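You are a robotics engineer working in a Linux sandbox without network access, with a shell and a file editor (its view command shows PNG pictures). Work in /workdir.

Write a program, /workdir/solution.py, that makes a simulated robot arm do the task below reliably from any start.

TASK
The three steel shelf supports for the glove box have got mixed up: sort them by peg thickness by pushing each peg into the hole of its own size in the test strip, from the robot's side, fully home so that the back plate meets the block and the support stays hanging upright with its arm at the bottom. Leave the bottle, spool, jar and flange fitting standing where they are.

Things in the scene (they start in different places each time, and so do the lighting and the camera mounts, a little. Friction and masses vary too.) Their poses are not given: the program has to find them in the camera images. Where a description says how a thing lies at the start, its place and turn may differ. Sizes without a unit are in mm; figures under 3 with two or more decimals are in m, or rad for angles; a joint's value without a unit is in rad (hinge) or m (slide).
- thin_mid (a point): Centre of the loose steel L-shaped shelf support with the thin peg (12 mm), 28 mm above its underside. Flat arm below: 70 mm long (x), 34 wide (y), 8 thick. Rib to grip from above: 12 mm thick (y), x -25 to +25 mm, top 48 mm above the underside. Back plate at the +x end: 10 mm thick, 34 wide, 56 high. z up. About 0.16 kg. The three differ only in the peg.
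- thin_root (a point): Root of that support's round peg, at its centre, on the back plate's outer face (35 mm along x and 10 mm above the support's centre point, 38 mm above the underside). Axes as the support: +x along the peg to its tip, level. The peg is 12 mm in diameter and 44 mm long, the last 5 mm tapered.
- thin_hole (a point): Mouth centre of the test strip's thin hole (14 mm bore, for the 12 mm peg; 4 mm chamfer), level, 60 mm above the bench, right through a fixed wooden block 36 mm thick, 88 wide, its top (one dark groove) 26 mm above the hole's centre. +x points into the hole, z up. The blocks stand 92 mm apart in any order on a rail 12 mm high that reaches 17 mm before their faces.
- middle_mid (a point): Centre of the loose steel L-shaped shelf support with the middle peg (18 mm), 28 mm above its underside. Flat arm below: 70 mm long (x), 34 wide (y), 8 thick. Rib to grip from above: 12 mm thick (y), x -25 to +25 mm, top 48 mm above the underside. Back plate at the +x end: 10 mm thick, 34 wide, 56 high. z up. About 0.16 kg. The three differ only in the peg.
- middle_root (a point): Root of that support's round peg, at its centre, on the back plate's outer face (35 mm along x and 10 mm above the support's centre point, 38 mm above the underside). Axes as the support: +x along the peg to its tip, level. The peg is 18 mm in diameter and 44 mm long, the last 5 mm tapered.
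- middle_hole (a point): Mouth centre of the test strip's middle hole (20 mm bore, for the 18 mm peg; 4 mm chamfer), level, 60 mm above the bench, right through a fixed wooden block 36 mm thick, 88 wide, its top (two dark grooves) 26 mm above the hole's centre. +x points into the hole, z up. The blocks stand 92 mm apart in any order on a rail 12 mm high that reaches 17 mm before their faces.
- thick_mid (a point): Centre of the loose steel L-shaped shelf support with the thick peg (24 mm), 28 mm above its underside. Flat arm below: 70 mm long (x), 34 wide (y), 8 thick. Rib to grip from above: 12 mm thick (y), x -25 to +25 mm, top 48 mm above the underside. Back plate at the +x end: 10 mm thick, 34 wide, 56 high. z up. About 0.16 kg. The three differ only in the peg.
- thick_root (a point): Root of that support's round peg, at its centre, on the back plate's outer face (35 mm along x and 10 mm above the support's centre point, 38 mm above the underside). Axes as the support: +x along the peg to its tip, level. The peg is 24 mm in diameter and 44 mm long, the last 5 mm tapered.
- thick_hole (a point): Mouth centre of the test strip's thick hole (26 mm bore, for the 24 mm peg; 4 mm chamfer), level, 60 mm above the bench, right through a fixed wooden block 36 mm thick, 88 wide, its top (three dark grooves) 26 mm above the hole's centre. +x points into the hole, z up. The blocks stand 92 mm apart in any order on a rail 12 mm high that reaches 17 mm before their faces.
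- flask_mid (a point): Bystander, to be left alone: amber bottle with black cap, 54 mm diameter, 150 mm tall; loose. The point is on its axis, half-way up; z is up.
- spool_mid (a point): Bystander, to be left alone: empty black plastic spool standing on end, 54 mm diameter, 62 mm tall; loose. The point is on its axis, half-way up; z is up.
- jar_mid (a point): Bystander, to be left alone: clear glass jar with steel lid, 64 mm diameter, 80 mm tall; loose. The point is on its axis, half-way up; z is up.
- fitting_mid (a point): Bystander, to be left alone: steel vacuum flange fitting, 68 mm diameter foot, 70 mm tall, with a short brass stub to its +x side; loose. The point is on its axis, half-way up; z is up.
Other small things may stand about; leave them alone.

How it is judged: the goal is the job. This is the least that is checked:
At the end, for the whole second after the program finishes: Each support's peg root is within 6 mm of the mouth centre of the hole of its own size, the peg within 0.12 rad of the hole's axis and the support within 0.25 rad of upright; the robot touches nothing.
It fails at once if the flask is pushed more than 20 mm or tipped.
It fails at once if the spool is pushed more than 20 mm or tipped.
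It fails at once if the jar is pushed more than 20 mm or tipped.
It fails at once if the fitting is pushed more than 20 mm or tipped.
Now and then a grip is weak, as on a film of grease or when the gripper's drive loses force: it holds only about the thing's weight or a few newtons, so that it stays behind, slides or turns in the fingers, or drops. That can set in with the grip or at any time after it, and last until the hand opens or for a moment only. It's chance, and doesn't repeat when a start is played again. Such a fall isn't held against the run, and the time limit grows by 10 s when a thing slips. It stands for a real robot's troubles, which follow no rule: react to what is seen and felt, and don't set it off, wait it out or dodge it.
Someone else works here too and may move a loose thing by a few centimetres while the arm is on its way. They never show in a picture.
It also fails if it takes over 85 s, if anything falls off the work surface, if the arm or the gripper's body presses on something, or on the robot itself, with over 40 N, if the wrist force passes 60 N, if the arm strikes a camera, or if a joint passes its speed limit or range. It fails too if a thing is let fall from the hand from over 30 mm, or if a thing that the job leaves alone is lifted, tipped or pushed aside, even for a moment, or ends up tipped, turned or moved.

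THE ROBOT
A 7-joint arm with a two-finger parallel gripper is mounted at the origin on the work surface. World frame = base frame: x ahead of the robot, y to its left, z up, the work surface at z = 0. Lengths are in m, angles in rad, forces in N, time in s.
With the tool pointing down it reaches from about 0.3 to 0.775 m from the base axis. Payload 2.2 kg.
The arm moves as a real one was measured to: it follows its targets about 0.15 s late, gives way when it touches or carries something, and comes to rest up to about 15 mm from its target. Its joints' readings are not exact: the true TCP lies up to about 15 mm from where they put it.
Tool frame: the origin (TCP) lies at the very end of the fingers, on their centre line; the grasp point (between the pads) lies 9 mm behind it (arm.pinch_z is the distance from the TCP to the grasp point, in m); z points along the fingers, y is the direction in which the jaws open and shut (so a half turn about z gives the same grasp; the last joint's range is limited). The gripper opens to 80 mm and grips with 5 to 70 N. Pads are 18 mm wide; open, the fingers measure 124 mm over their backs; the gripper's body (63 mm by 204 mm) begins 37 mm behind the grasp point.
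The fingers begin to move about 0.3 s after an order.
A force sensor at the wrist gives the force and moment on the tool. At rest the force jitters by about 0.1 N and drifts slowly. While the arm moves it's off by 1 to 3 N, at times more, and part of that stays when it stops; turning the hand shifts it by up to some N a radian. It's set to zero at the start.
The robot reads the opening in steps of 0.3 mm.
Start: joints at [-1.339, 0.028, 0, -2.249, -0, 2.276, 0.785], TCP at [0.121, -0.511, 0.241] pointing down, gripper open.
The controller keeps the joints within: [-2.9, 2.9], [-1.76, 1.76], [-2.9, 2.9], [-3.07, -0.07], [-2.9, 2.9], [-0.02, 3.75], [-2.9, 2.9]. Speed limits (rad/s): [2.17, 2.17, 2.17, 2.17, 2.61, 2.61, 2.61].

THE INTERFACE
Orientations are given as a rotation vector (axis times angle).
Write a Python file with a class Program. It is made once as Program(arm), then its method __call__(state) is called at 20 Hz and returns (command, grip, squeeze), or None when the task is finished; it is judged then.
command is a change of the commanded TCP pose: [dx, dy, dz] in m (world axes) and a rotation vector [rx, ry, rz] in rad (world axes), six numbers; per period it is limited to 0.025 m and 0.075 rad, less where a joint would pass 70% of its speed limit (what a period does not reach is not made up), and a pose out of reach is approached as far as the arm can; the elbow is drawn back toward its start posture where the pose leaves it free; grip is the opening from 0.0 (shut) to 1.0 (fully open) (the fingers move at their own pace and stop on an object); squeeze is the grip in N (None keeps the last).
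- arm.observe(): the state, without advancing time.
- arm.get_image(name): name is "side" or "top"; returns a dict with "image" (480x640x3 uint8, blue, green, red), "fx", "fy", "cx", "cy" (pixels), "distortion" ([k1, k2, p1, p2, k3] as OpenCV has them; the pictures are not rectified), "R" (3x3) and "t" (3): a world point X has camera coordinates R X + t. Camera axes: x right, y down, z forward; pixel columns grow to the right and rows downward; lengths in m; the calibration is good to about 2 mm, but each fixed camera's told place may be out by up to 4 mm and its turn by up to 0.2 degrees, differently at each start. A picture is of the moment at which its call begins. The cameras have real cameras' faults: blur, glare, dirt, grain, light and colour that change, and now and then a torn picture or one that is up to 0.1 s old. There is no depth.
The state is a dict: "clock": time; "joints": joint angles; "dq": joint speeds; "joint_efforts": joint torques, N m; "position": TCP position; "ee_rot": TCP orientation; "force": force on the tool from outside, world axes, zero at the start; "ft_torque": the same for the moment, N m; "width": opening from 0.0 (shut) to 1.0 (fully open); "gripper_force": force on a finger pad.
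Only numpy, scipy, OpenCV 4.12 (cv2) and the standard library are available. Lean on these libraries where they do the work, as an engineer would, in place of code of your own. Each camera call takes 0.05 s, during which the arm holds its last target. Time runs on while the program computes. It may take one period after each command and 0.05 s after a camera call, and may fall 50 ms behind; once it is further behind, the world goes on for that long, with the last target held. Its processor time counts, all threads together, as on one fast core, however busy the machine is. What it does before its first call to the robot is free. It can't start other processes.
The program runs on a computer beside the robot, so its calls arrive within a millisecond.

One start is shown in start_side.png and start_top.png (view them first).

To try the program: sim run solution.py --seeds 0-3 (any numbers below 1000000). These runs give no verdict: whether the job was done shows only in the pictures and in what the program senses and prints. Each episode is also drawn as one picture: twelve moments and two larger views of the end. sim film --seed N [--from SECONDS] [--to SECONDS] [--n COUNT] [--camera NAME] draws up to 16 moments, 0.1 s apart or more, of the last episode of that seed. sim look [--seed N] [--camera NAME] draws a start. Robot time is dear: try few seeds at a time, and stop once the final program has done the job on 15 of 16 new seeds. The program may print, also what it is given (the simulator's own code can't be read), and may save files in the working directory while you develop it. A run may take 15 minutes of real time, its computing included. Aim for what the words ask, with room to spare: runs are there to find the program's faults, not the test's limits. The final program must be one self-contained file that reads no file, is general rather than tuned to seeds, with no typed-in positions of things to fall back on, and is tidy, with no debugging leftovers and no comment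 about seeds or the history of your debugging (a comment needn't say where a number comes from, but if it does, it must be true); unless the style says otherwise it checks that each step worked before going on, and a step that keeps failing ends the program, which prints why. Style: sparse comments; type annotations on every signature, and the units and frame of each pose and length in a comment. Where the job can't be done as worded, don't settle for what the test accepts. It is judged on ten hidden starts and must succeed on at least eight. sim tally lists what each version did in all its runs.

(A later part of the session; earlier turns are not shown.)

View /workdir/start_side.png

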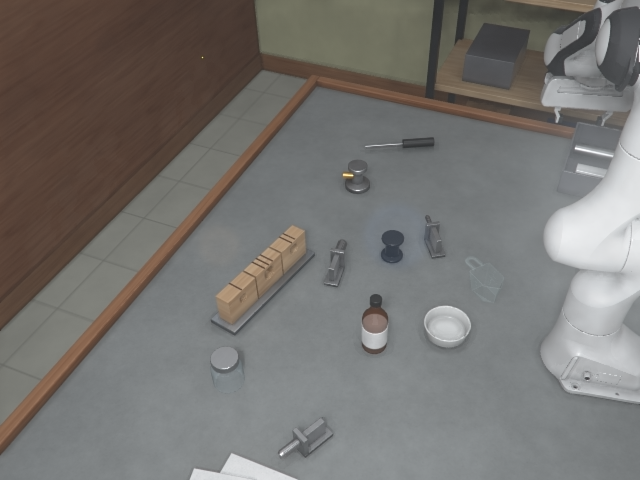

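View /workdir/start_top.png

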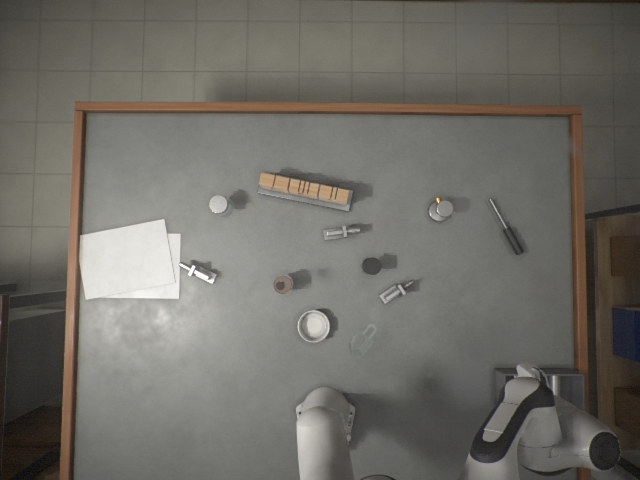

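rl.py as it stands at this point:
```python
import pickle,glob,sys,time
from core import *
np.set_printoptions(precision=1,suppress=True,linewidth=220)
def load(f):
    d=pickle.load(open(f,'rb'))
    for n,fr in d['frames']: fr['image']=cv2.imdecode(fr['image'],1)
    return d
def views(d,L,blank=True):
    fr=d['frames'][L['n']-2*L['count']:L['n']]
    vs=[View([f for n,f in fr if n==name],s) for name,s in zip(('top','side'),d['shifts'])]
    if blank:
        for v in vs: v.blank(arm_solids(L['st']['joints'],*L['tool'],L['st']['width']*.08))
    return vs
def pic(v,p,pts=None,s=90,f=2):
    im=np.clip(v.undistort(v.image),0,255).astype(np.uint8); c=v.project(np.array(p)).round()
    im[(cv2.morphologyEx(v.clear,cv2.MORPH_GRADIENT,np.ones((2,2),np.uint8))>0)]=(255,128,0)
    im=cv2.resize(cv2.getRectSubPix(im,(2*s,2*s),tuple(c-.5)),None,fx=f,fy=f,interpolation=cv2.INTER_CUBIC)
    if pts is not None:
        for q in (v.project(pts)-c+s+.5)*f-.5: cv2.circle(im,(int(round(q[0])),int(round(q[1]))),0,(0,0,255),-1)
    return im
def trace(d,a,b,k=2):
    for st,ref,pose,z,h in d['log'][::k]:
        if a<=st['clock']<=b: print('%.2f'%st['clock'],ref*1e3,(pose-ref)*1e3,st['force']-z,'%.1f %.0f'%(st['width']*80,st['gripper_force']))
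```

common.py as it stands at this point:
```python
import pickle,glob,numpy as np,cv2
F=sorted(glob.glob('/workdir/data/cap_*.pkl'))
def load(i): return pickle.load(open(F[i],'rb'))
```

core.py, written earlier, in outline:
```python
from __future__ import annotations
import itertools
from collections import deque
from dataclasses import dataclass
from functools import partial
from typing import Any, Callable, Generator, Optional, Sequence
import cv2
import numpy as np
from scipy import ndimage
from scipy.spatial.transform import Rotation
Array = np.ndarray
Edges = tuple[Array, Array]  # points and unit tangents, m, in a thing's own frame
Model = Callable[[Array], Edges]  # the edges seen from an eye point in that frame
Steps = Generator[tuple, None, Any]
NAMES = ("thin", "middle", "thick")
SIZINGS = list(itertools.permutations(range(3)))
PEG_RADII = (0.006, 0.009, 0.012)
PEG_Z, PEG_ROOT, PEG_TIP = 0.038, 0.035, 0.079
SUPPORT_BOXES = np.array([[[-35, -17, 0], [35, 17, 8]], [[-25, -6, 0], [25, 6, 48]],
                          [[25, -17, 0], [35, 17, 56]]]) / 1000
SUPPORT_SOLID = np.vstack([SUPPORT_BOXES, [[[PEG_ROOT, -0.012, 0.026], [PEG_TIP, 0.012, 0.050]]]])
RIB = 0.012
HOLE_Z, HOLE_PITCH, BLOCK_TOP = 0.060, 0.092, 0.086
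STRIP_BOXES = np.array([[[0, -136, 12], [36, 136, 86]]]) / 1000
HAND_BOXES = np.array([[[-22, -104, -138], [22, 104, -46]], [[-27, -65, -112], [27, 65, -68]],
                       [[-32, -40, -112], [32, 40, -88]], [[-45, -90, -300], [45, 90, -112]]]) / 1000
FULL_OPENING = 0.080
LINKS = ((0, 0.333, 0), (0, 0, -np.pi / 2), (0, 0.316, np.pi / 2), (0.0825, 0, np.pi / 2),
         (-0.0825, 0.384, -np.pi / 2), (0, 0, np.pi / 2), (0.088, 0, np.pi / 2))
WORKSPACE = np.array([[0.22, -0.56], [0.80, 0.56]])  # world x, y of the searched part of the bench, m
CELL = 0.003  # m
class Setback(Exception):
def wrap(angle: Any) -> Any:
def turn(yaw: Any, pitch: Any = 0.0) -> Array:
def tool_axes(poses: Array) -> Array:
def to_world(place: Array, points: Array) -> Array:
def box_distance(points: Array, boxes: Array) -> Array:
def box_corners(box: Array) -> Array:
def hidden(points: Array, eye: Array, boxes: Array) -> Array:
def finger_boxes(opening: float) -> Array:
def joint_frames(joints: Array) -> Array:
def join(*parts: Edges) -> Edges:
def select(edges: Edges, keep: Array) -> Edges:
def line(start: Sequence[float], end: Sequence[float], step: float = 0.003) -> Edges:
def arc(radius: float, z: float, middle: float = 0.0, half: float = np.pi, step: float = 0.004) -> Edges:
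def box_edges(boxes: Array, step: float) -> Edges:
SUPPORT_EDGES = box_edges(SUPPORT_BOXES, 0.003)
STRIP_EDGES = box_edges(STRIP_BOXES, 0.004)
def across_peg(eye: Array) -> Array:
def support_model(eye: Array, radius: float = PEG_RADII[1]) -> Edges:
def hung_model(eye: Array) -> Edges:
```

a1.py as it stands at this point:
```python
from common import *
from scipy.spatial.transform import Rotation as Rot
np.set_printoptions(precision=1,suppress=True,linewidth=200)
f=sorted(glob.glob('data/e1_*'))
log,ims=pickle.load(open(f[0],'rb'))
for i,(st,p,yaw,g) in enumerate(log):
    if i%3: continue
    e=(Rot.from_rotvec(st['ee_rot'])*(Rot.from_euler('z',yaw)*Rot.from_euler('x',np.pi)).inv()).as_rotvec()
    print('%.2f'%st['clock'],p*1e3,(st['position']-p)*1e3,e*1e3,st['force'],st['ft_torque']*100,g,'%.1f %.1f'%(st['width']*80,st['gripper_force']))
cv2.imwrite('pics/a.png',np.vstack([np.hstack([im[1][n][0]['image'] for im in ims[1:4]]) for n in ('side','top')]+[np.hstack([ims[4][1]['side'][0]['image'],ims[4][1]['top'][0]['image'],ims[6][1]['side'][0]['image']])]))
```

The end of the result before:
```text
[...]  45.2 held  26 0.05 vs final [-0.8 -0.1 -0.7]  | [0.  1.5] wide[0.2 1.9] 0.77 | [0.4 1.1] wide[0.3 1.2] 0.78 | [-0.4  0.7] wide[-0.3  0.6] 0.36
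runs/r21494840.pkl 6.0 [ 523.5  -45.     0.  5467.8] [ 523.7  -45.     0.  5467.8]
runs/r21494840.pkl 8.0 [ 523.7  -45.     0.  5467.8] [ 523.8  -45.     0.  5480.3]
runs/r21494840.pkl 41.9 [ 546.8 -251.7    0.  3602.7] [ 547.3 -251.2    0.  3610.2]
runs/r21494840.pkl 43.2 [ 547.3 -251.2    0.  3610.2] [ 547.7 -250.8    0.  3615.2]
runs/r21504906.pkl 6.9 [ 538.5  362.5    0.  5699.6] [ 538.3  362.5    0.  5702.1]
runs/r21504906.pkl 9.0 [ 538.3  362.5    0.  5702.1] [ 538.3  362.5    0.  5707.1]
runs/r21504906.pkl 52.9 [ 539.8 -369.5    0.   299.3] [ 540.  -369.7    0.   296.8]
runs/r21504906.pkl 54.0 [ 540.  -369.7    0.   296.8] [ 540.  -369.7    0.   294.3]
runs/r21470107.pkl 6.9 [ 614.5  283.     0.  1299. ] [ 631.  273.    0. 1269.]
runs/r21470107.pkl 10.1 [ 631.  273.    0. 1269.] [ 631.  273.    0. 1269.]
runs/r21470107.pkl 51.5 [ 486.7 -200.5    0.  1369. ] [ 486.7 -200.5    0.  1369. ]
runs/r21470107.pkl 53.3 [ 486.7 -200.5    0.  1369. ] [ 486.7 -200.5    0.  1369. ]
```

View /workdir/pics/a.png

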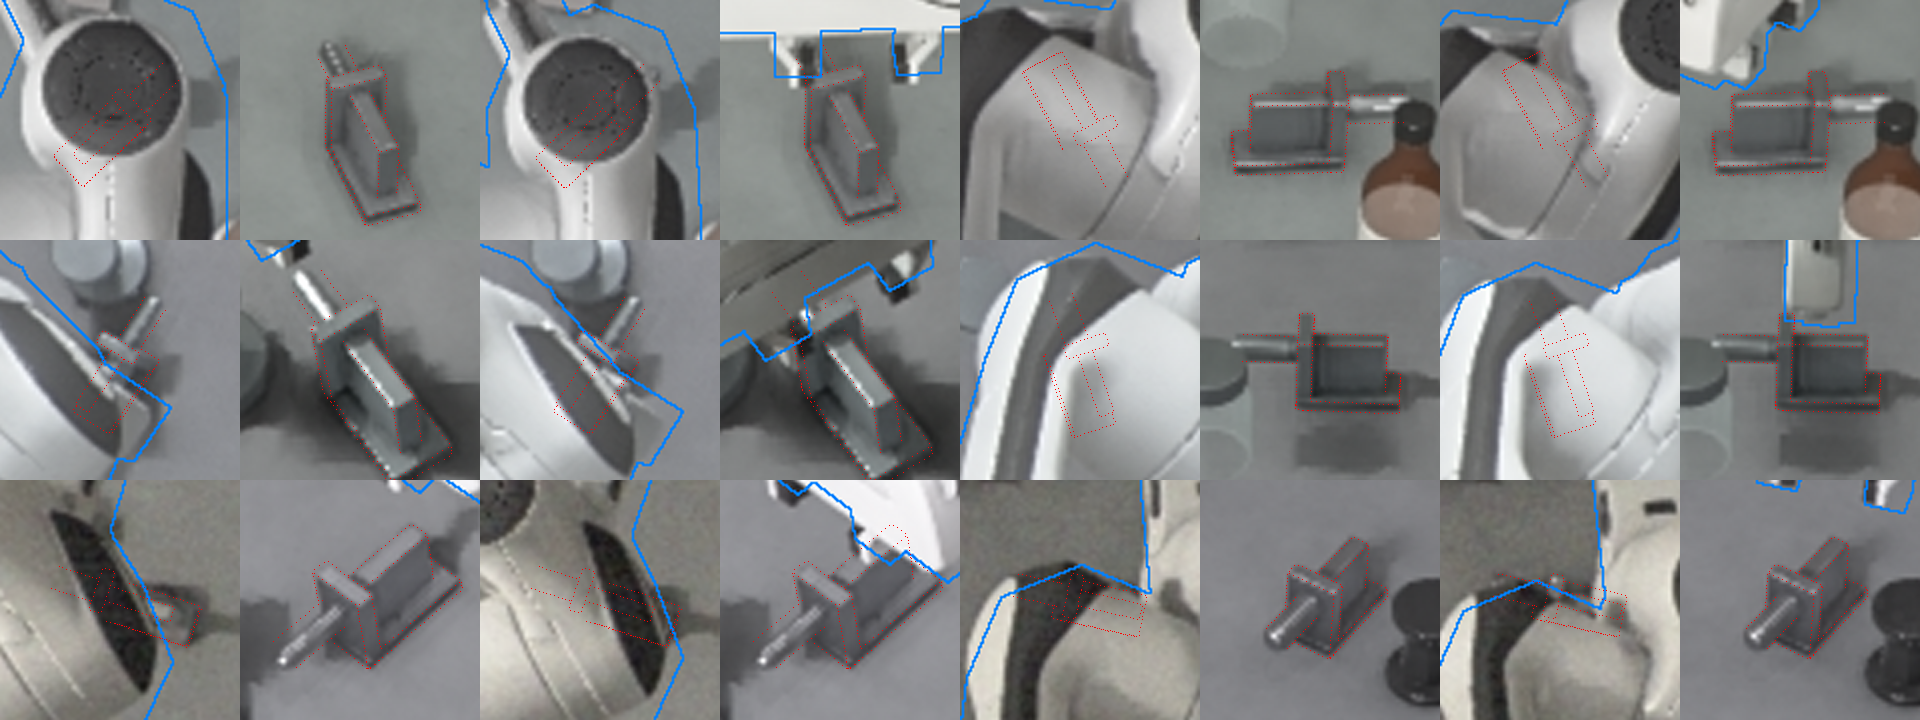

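```bash
cd /workdir; cat > v6.py <<'E'
from rl import *
rows=[]
for f in sys.argv[1:]:
    d=load(f);L=[L for L in d['looks'] if L['tag']=='inspect'][0];vs=views(d,L);P=[];t=''
    for pl in L['places'][5:]:
        b=fit_tilted(vs,hung_model,pl,np.array([PEG_ROOT,0,PEG_Z]),np.arange(-.2,.05,.02),[.001,.001,.001],5); t+='%s %.2f %.2f | '%(b[0]*1e3,*b[1:])
    print(t)
    st=L['places'][0]
    rows.append(np.vstack([pic(v,to_world(st,np.array([-.02,0,.05])),np.vstack([to_world(st,strip_model((v.eye-st[:3])@turn(st[3]))[0])]),k,f_) for v,k,f_ in zip(vs,(100,125),(5,4))]))
cv2.imwrite('pics/a.png',np.hstack(rows[:2]))
E
python3 v6.py runs/r21504906.pkl runs/r21494840.pkl runs/r21470107.pkl runs/r21396425.pkl
python3 -c "
from rl import *
d=load('runs/r21396425.pkl');trace(d,46.2,48.7,2);print()
d=load('runs/r21494840.pkl');trace(d,80.7,85,2)
"
cat > prof.py <<'E'
from common import *
from core import *
import cProfile,pstats,time,sys,os
if len(sys.argv)>1: x=np.ones(30_000_000,np.uint8); del x
d=load(3)
def go():
    vs=[View(d[n][:3],np.zeros(3)) for n in ('top','side')];sc=Scene(vs)
    for s in sc.supports: plan_grasp(sc,s,np.array([.5,0,.2,0,0]))
    for i in range(3): vs=[View(d[n][:1],np.zeros(3)) for n in ('top','side')]
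t=os.times();cProfile.run('go()','/tmp/p');print(np.subtract(os.times(),t)[:2]);pstats.Stats('/tmp/p').sort_stats('tottime').print_stats(11)
E
python3 prof.py | grep -v '^$' | cut -c1-150; python3 prof.py 1 | head -1
```

View /workdir/pics/a.png

```text
[-3.5 -3.5 -6. ] -0.10 0.34 | [-5.   2.5  1. ] -0.06 0.34 | [-4.5 -1.5 -3. ] -0.06 0.36 | 
[-2.5  1.  -0.5] -0.10 0.39 | [-1.  -2.5  6. ] 0.04 0.20 | [ 0. -4. -6.] -0.04 0.28 | 
[-3.5  1.5  0. ] -0.10 0.36 | [-1.  -6.   3.5] -0.02 0.28 | [-4.  -3.5  3.5] -0.06 0.29 | 
[-4.  1.  5.] -0.12 0.42 | [-2.5 -3.5 -5.5] -0.06 0.35 | [-4.   1.5  4. ] -0.12 0.36 | 
46.23 [ 493.5  -88.6   58.6 2854.8   -5.1] [-4.1  0.6 19.5 -1.1 -5.3] [-0.6  0.4 -0.3] 11.4 60
46.33 [ 493.5  -88.6   57.7 2854.8   -5.1] [-2.9  0.4 11.5 -0.4 -2.3] [-0.4  0.4 -0.4] 11.4 60
46.43 [ 493.5  -88.6   57.7 2854.8   -5.1] [-1.2  0.2  6.7 -0.3 -2.1] [-0.5 -0.1 -0.4] 11.4 60
46.53 [ 493.5  -88.6   57.7 2854.8   -5.1] [ 0.2 -0.1  5.3 -0.3 -2.4] [-1.1  0.3  0. ] 11.4 60
46.63 [ 493.5  -88.6   57.7 2854.8   -5.1] [ 0.3 -0.1  5.3 -0.4 -2.4] [-2.3  0.1  0.2] 11.4 60
46.73 [ 493.5  -88.6   57.7 2854.8   -5.1] [ 0.3 -0.1  5.2 -0.3 -2.5] [-2.1  0.2  0.5] 11.4 60
46.83 [ 493.5  -88.6   57.7 2854.8   -5.1] [ 0.1 -0.1  4.8 -0.3 -3.3] [-0.5  0.1  0.2] 11.4 60
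46.93 [ 493.5  -88.6   57.7 2854.8   -5.1] [ 0.1 -0.   3.8 -0.3 -2.8] [-0.4 -0.1  0.3] 11.4 60
47.03 [ 493.5  -88.6   57.7 2854.8   -5.1] [ 0.1 -0.   2.2 -0.3 -1.8] [-0.4  0.1  0.2] 11.4 60
47.57 [ 495.6  -89.3   57.7 2854.8   -5.1] [-2.   0.6 -1.6 -0.3  0.9] [-0.1 -0.  -0.3] 11.4 60
47.67 [ 497.7  -89.9   57.7 2854.8   -5.1] [-4.2  1.3 -1.9 -0.3  0.4] [ 0.  -0.2 -0. ] 11.4 60
47.77 [ 499.8  -90.5   57.7 2854.8   -5.1] [-6.7  2.  -2.8 -0.3 -1.3] [ 0.   0.2 -0.4] 11.4 60
47.87 [ 501.9  -91.1   57.7 2854.8   -5.1] [-7.9  2.4 -3.1 -0.3 -0.8] [-2.7  0.5  0.3] 11.4 60
47.97 [ 504.1  -91.1   57.7 2854.8   -5.1] [-10.    2.2  -3.3  -0.7  -0.9] [-3.8  0.7  0.1] 11.4 60
48.07 [ 506.3  -91.1   57.7 2854.8   -5.1] [-12.    1.9  -3.3  -1.1  -1.9] [-5.1  0.7  0.3] 11.4 60
48.17 [ 508.5  -91.1   57.7 2854.8   -5.1] [-14.    1.8  -3.4  -1.3  -5.3] [-6.6  0.1  0.7] 11.4 60
48.27 [ 510.7  -91.1   57.7 2854.8   -5.1] [-16.1   1.5  -3.5  -1.6  -9.9] [-8.2  0.2  1.5] 11.4 60
48.37 [ 512.8  -91.    57.7 2854.8   -5.1] [-18.1   1.4  -3.6  -1.7 -14.6] [-9.5  0.1  1.5] 11.4 60
48.47 [ 514.3  -91.    57.8 2854.8   -5.1] [-19.5   1.3  -3.8  -1.7 -19.4] [-10.9   0.2   2. ] 11.4 60
48.57 [ 515.1  -90.9   57.9 2854.8   -5.1] [-20.3   1.2  -4.   -1.8 -23.9] [-12.3   0.    2.1] 11.4 60
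48.67 [ 507.6  -91.    59.6 2854.8   -5.1] [-12.8   1.3  -5.9  -1.8 -27.4] [-13.   -0.2   2.3] 11.4 60

81.53 [ 608.2  196.1   50.5 2949.8   -0.8] [-0.7  0.7  2.4  4.6  4.6] [-0.1  0.3  0.6] 11.4 60
81.62 [ 610.3  195.6   50.5 2949.8   -0.8] [-3.1  0.3  1.3  2.2  2.9] [-0.2  0.3  1.2] 11.4 60
81.72 [ 612.5  195.2   50.5 2949.8   -0.8] [-5.4 -1.3 -0.7 -3.2  0.1] [-0.   0.3  0.7] 11.4 60
81.83 [ 614.6  194.8   50.5 2949.8   -0.8] [-6.1 -2.  -1.8 -7.4 -0.4] [0.2 0.1 0.2] 11.4 60
81.92 [ 616.8  194.4   50.5 2949.8   -0.8] [-5.8 -1.3 -1.9 -9.2  0.9] [0.1 0.1 0.4] 11.4 60
82.03 [ 619.   194.    50.5 2949.8   -0.8] [-5.4 -0.  -1.6 -9.2  3. ] [-0.1  0.   0.3] 11.4 60
82.12 [ 621.1  193.5   50.5 2949.8   -0.8] [-5.2  0.9 -1.2 -8.5  4.6] [-0.  -0.   0.4] 11.4 60
82.22 [ 623.3  193.1   50.5 2949.8   -0.8] [-5.4  1.1 -1.1 -7.7  3.4] [-0.5  0.   0.8] 11.4 60
82.33 [ 625.4  192.7   50.5 2949.8   -0.8] [-6.3  0.3 -1.2 -8.1 -0.3] [-1.  -0.6  1.1] 11.4 60
82.42 [ 628.5  192.1   50.6 2949.8   -0.8] [-8.  -0.3 -1.  -8.1 -3.4] [-2.3 -1.1  1.7] 11.4 60
82.53 [ 632.4  191.3   50.6 2949.8   -0.8] [-9.6 -0.3 -0.5 -8.1 -2.6] [-0.4 -1.1  0.8] 11.4 60
82.62 [ 636.3  190.5   50.6 2949.8   -0.8] [-10.9  -0.1  -0.7  -8.2  -2.9] [-0.5 -0.5  0.9] 11.4 60
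82.72 [ 640.2  189.7   50.6 2949.8   -0.8] [-11.3  -0.3  -1.   -8.8  -2.3] [-0.3 -0.6  1.4] 11.4 60
82.83 [ 644.2  189.    50.6 2949.8   -0.8] [-11.3  -0.4  -1.1  -9.3  -1.8] [-0.3 -0.9  1.7] 11.4 60
82.92 [ 648.1  188.2   50.7 2949.8   -0.8] [-11.5  -0.5  -1.3 -10.   -1.7] [-0.4 -0.8  1.8] 11.4 60
83.03 [ 652.   187.4   50.8 2949.8   -0.8] [-11.6  -0.4  -1.4 -10.5  -1.5] [-0.3 -0.6  2.3] 11.4 60
83.12 [ 655.9  186.6   51.  2949.8   -0.8] [-11.9  -0.4  -1.5 -10.9  -1.6] [-0.1  0.1  2.5] 11.4 60
83.22 [ 659.9  185.8   51.1 2949.8   -0.8] [-12.1  -0.4  -1.6 -11.2  -1.5] [-0.4 -0.3  2. ] 11.4 60
83.33 [ 663.8  185.1   51.2 2949.8   -0.8] [-12.4  -0.4  -1.7 -11.5  -1.6] [-0.1 -0.4  2.3] 11.4 60
83.42 [ 667.7  184.3   51.4 2949.8   -0.8] [-12.6  -0.4  -1.9 -11.8  -1.5] [-0.2  0.3  2.7] 11.4 60
83.53 [ 671.6  183.5   52.1 2949.8   -0.8] [-13.   -0.2  -2.6 -12.6  -2.8] [-9.1  1.2  9.2] 11.4 60
83.62 [ 675.5  182.6   52.5 2949.8   -0.8] [-16.9   0.7  -2.7 -14.8 -13. ] [-7.4  0.   5. ] 11.4 60
83.72 [ 678.8  181.9   53.  2949.8   -0.8] [-20.2   1.4  -3.  -16.  -20.8] [-10.6   0.8   4.9] 11.4 60
83.83 [ 679.4  181.5   53.7 2949.8   -0.8] [-20.8   1.7  -3.3 -16.6 -28.7] [-14.    1.    5.6] 11.4 60
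83.92 [ 668.9  182.2   58.  2949.8   -0.8] [-10.4   1.   -7.3 -16.9 -35.4] [-16.2   1.3   5.6] 11.4 60
84.03 [ 668.9  182.2   58.  2949.8   -0.8] [-10.4   1.1  -6.9 -17.4 -37.6] [-17.3   0.6   4.2] 11.4 60
84.12 [ 668.9  182.2   58.  2949.8   -0.8] [-10.5   1.3  -6.7 -17.  -37.5] [-14.6  -1.4   3.4] 11.4 60
84.22 [ 668.9  182.2   58.  2949.8   -0.8] [-10.6   1.3  -6.6 -17.  -37.5] [-14.1  -1.1   3.2] 11.4 60
84.33 [ 668.9  182.2   58.  2949.8   -0.8] [ -9.3   1.4  -6.  -15.6 -33.1] [-0.9  0.3  1.7] 13.7 0
84.42 [ 668.9  182.2   58.  2949.8   -0.8] [ -3.7   0.5  -1.9 -14.  -19.9] [-0.5  0.2  2.6] 20.4 1
84.53 [ 668.9  182.2   64.  2949.8   -0.8] [ -2.3   0.   -6.8 -13.2 -17. ] [-0.7  0.1  2.7] 21.9 0
84.62 [ 668.9  182.2   78.  2949.8   -0.8] [ -2.3   0.2 -20.8 -11.4 -17. ] [-0.7  0.1  2.6] 21.9 0
84.72 [ 668.9  182.2  100.  2949.8   -0.8] [ -1.6   0.4 -40.9  -8.8 -14.5] [-1.2  0.7  0.3] 21.9 0
84.83 [ 668.9  182.2  124.  2949.8   -0.8] [  1.1   1.2 -55.7  -5.8  -5.8] [-5.3  1.2 -2.2] 21.9 2
84.92 [ 668.9  182.2  148.  2949.8   -0.8] [  2.1   2.4 -62.4  -2.8  -4. ] [0.6 0.5 0.9] 21.9 0
[1.62 1.93]
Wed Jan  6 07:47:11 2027    /tmp/p
         147641 function calls (147615 primitive calls) in 3.555 seconds
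   Ordered by: internal time
   List reduced from 280 to 11 due to restriction <11>
   ncalls  tottime  percall  cumtime  percall filename:lineno(function)
       42    0.962    0.023    0.962    0.023 {merge}
       42    0.769    0.018    1.911    0.046 /workdir/core.py:240(edge_field)
    17010    0.374    0.000    0.374    0.000 {scaleAdd}
        5    0.156    0.031    1.116    0.223 /workdir/core.py:390(find)
        8    0.151    0.019    2.096    0.262 /workdir/core.py:254(__init__)
       42    0.142    0.003    0.142    0.003 {magnitude}
     2417    0.134    0.000    0.134    0.000 {method 'reduce' of 'numpy.ufunc' objects}
      218    0.095    0.000    0.153    0.001 /workdir/core.py:300(agreement)
       69    0.095    0.001    0.095    0.001 {warpPerspective}
       52    0.059    0.001    0.206    0.004 /workdir/core.py:642(room)
       52    0.058    0.001    0.739    0.014 /workdir/core.py:378(scores)
[1.61 0.28]
```

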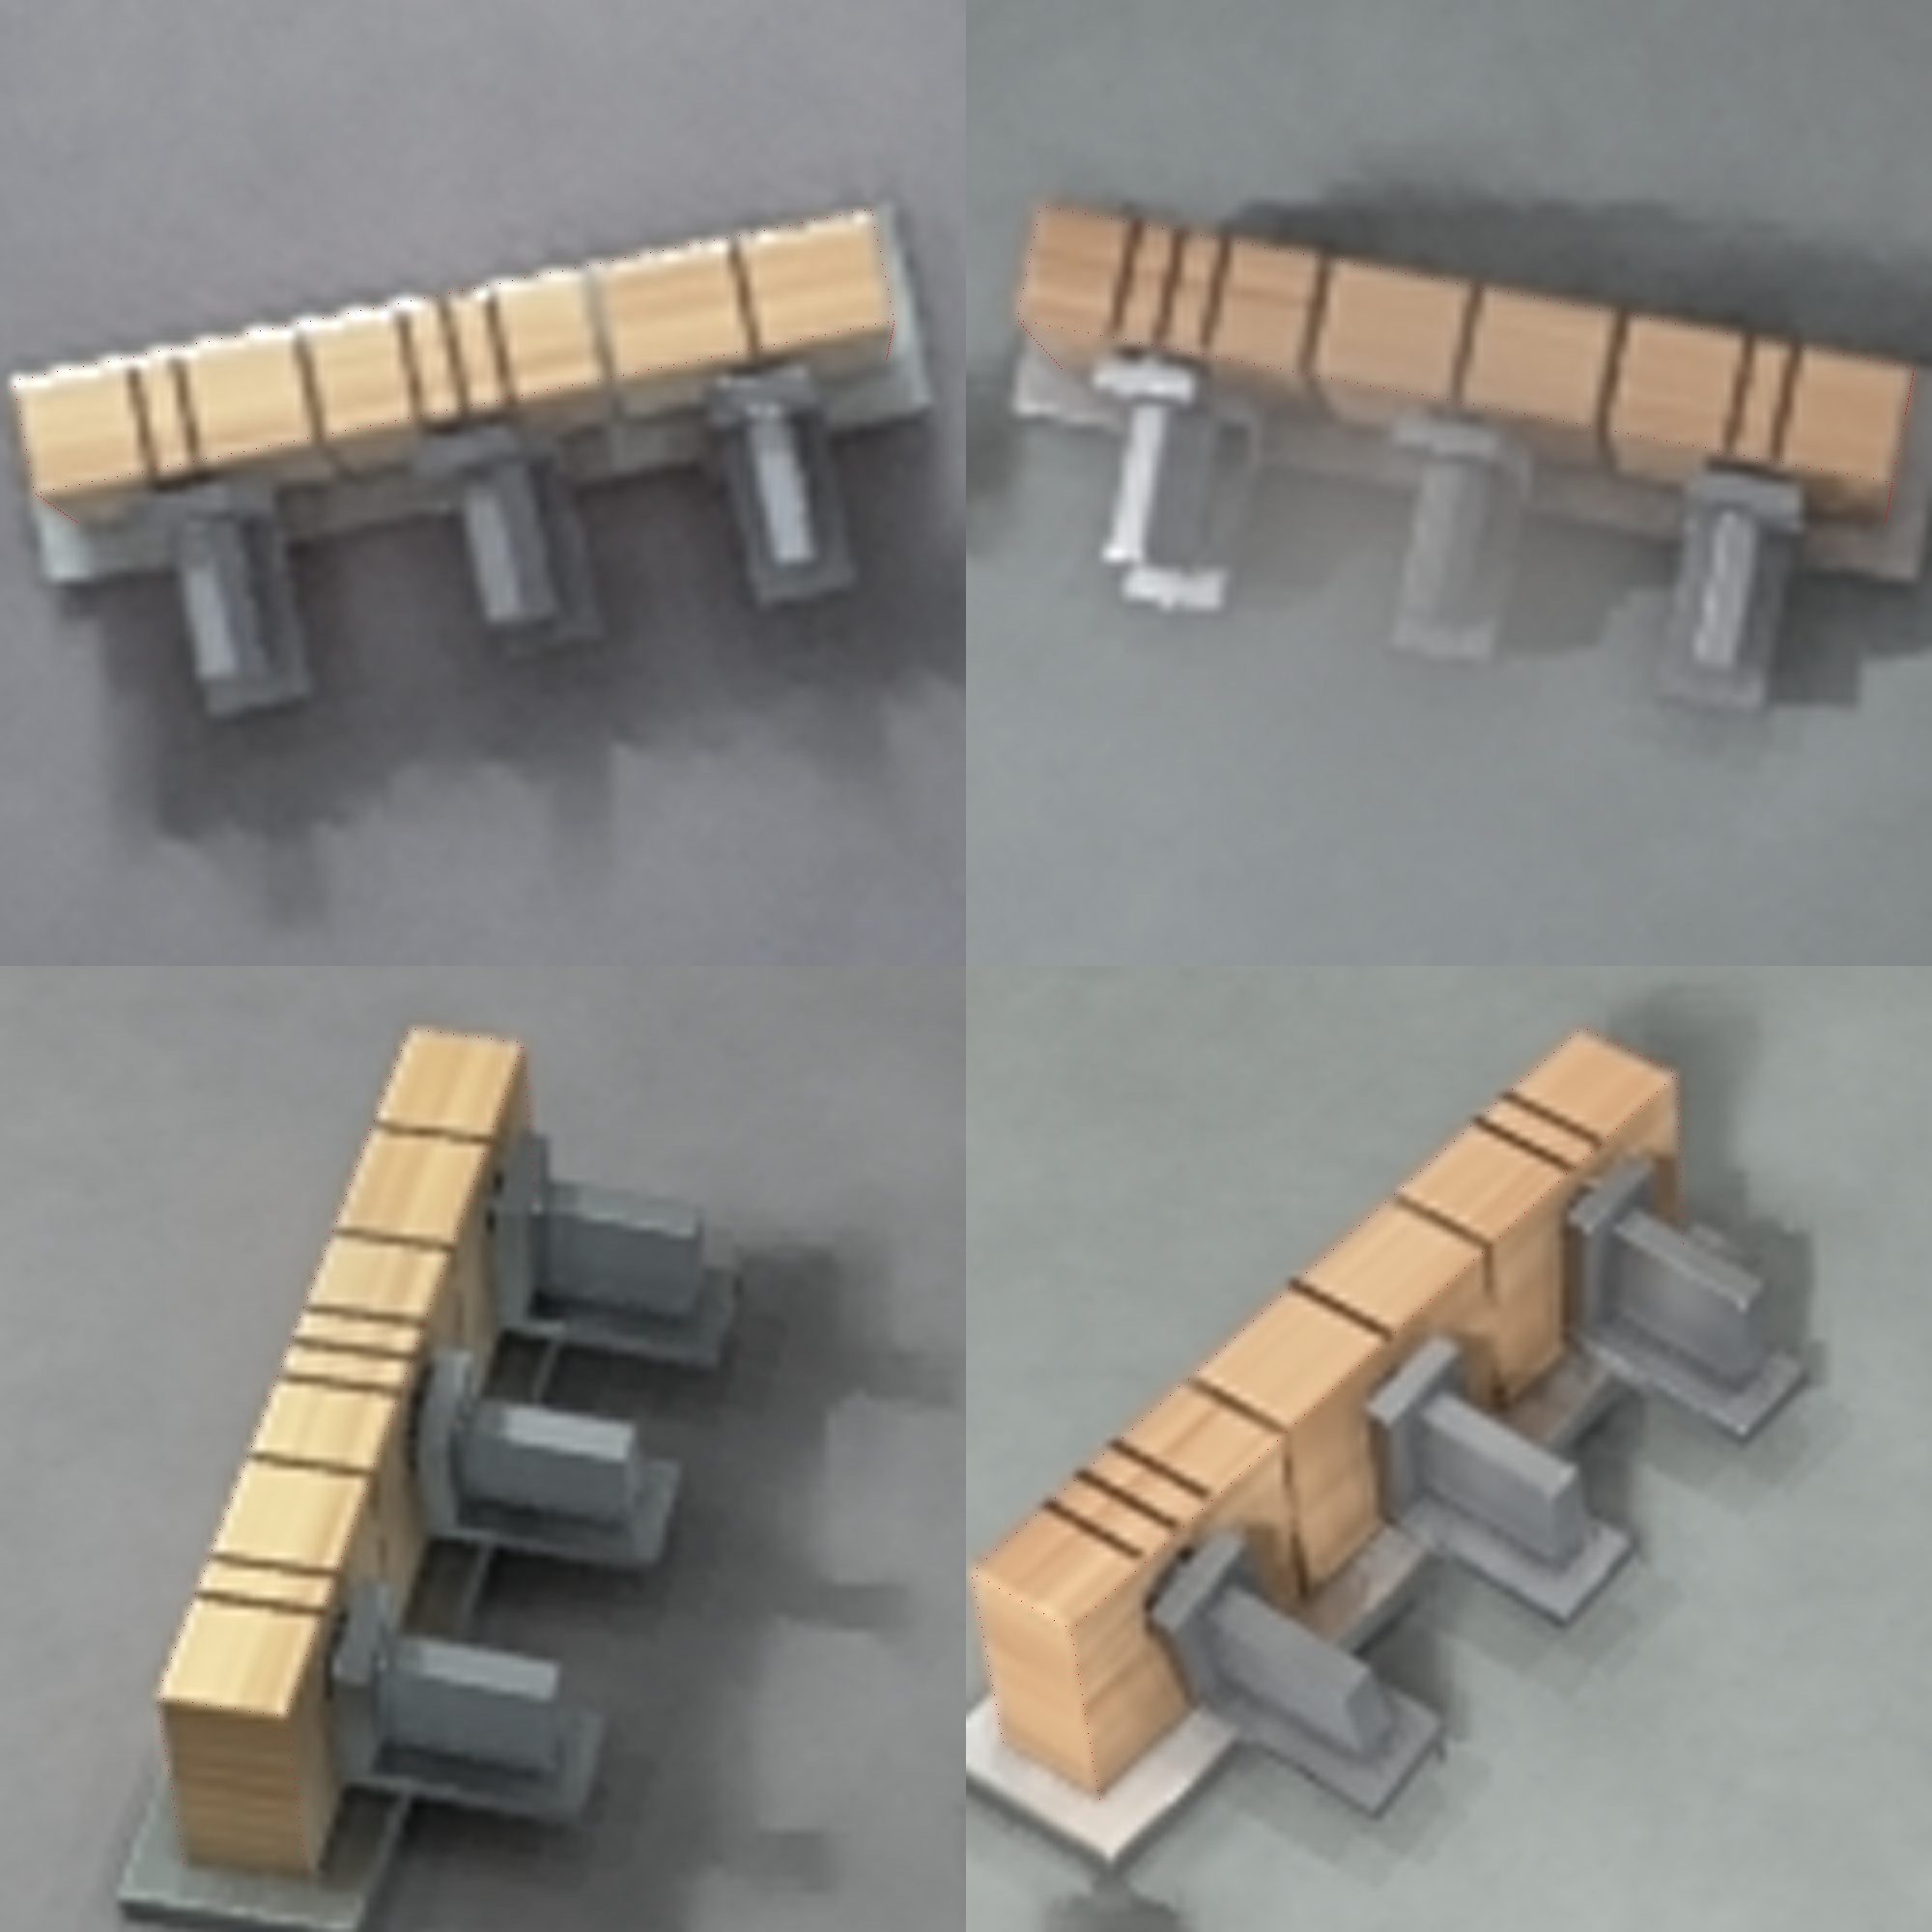

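```bash
cd /workdir; cat > v7.py <<'E'
from rl import *
row=[]
for f,t in (('runs/r21504906.pkl',19.5),('runs/r21470107.pkl',33.4)):
    d=load(f);L=[L for L in d['looks'] if abs(L['st']['clock']-t)<.1][0];vs=views(d,L)
    row+=[pic(v,np.r_[L['pose'][:2],.05],None,220,1) for v in vs]
    N=d['looks'][d['looks'].index(L)+2] if 0 else [M for M in d['looks'] if M['st']['clock']>t+3][0]
    pl=N['places'][5+L['sup']];print(pl*1e3,fit(vs,support_model,pl,[.002,.002,0,.04]))
    S=Search(vs,*WORKSPACE);sc=S.scores(support_model,pl[3]);r,c=((pl[:2]-WORKSPACE[0])/CELL).round().astype(int);print(sc[r-1:r+2,c-1:c+2].max(),sc.max())
    print([(p[:2]*1e3,round(s,2)) for p,s in S.find(support_model,ALL_YAWS,[],8)])
cv2.imwrite('pics/a.png',np.hstack(row))
E
python3 v7.py
```

View /workdir/pics/a.png

```text
[550.5 -14.    0.  211.8] (array([ 0.6, -0. ,  0. ,  0.1]), 0.30021076920641016)
0.19501914 0.48224393
[(array([ 534., -372.]), 0.33), (array([608., 220.]), 0.24), (array([615.5,  67. ]), 0.24), (array([601.5, 143. ]), 0.23), (array([592.5, 199. ]), 0.23), (array([597.5, 173. ]), 0.22), (array([610. ,  99.5]), 0.22), (array([601.5, 218.5]), 0.2)]
[ 560.5  -67.5    0.  6192.3] (array([ 0.6, -0.1,  0. ,  6.2]), 0.3803348701541163)
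0.35485575 0.39976388
[(array([426. ,   8.5]), 0.41), (array([ 486.5, -200.5]), 0.39), (array([ 486. , -200.5]), 0.26), (array([680. ,  22.5]), 0.21), (array([439. , 454.5]), 0.11), (array([438.5, 455. ]), 0.1), (array([512.5, 454.5]), 0.1), (array([460.5, 454.5]), 0.1)]
```

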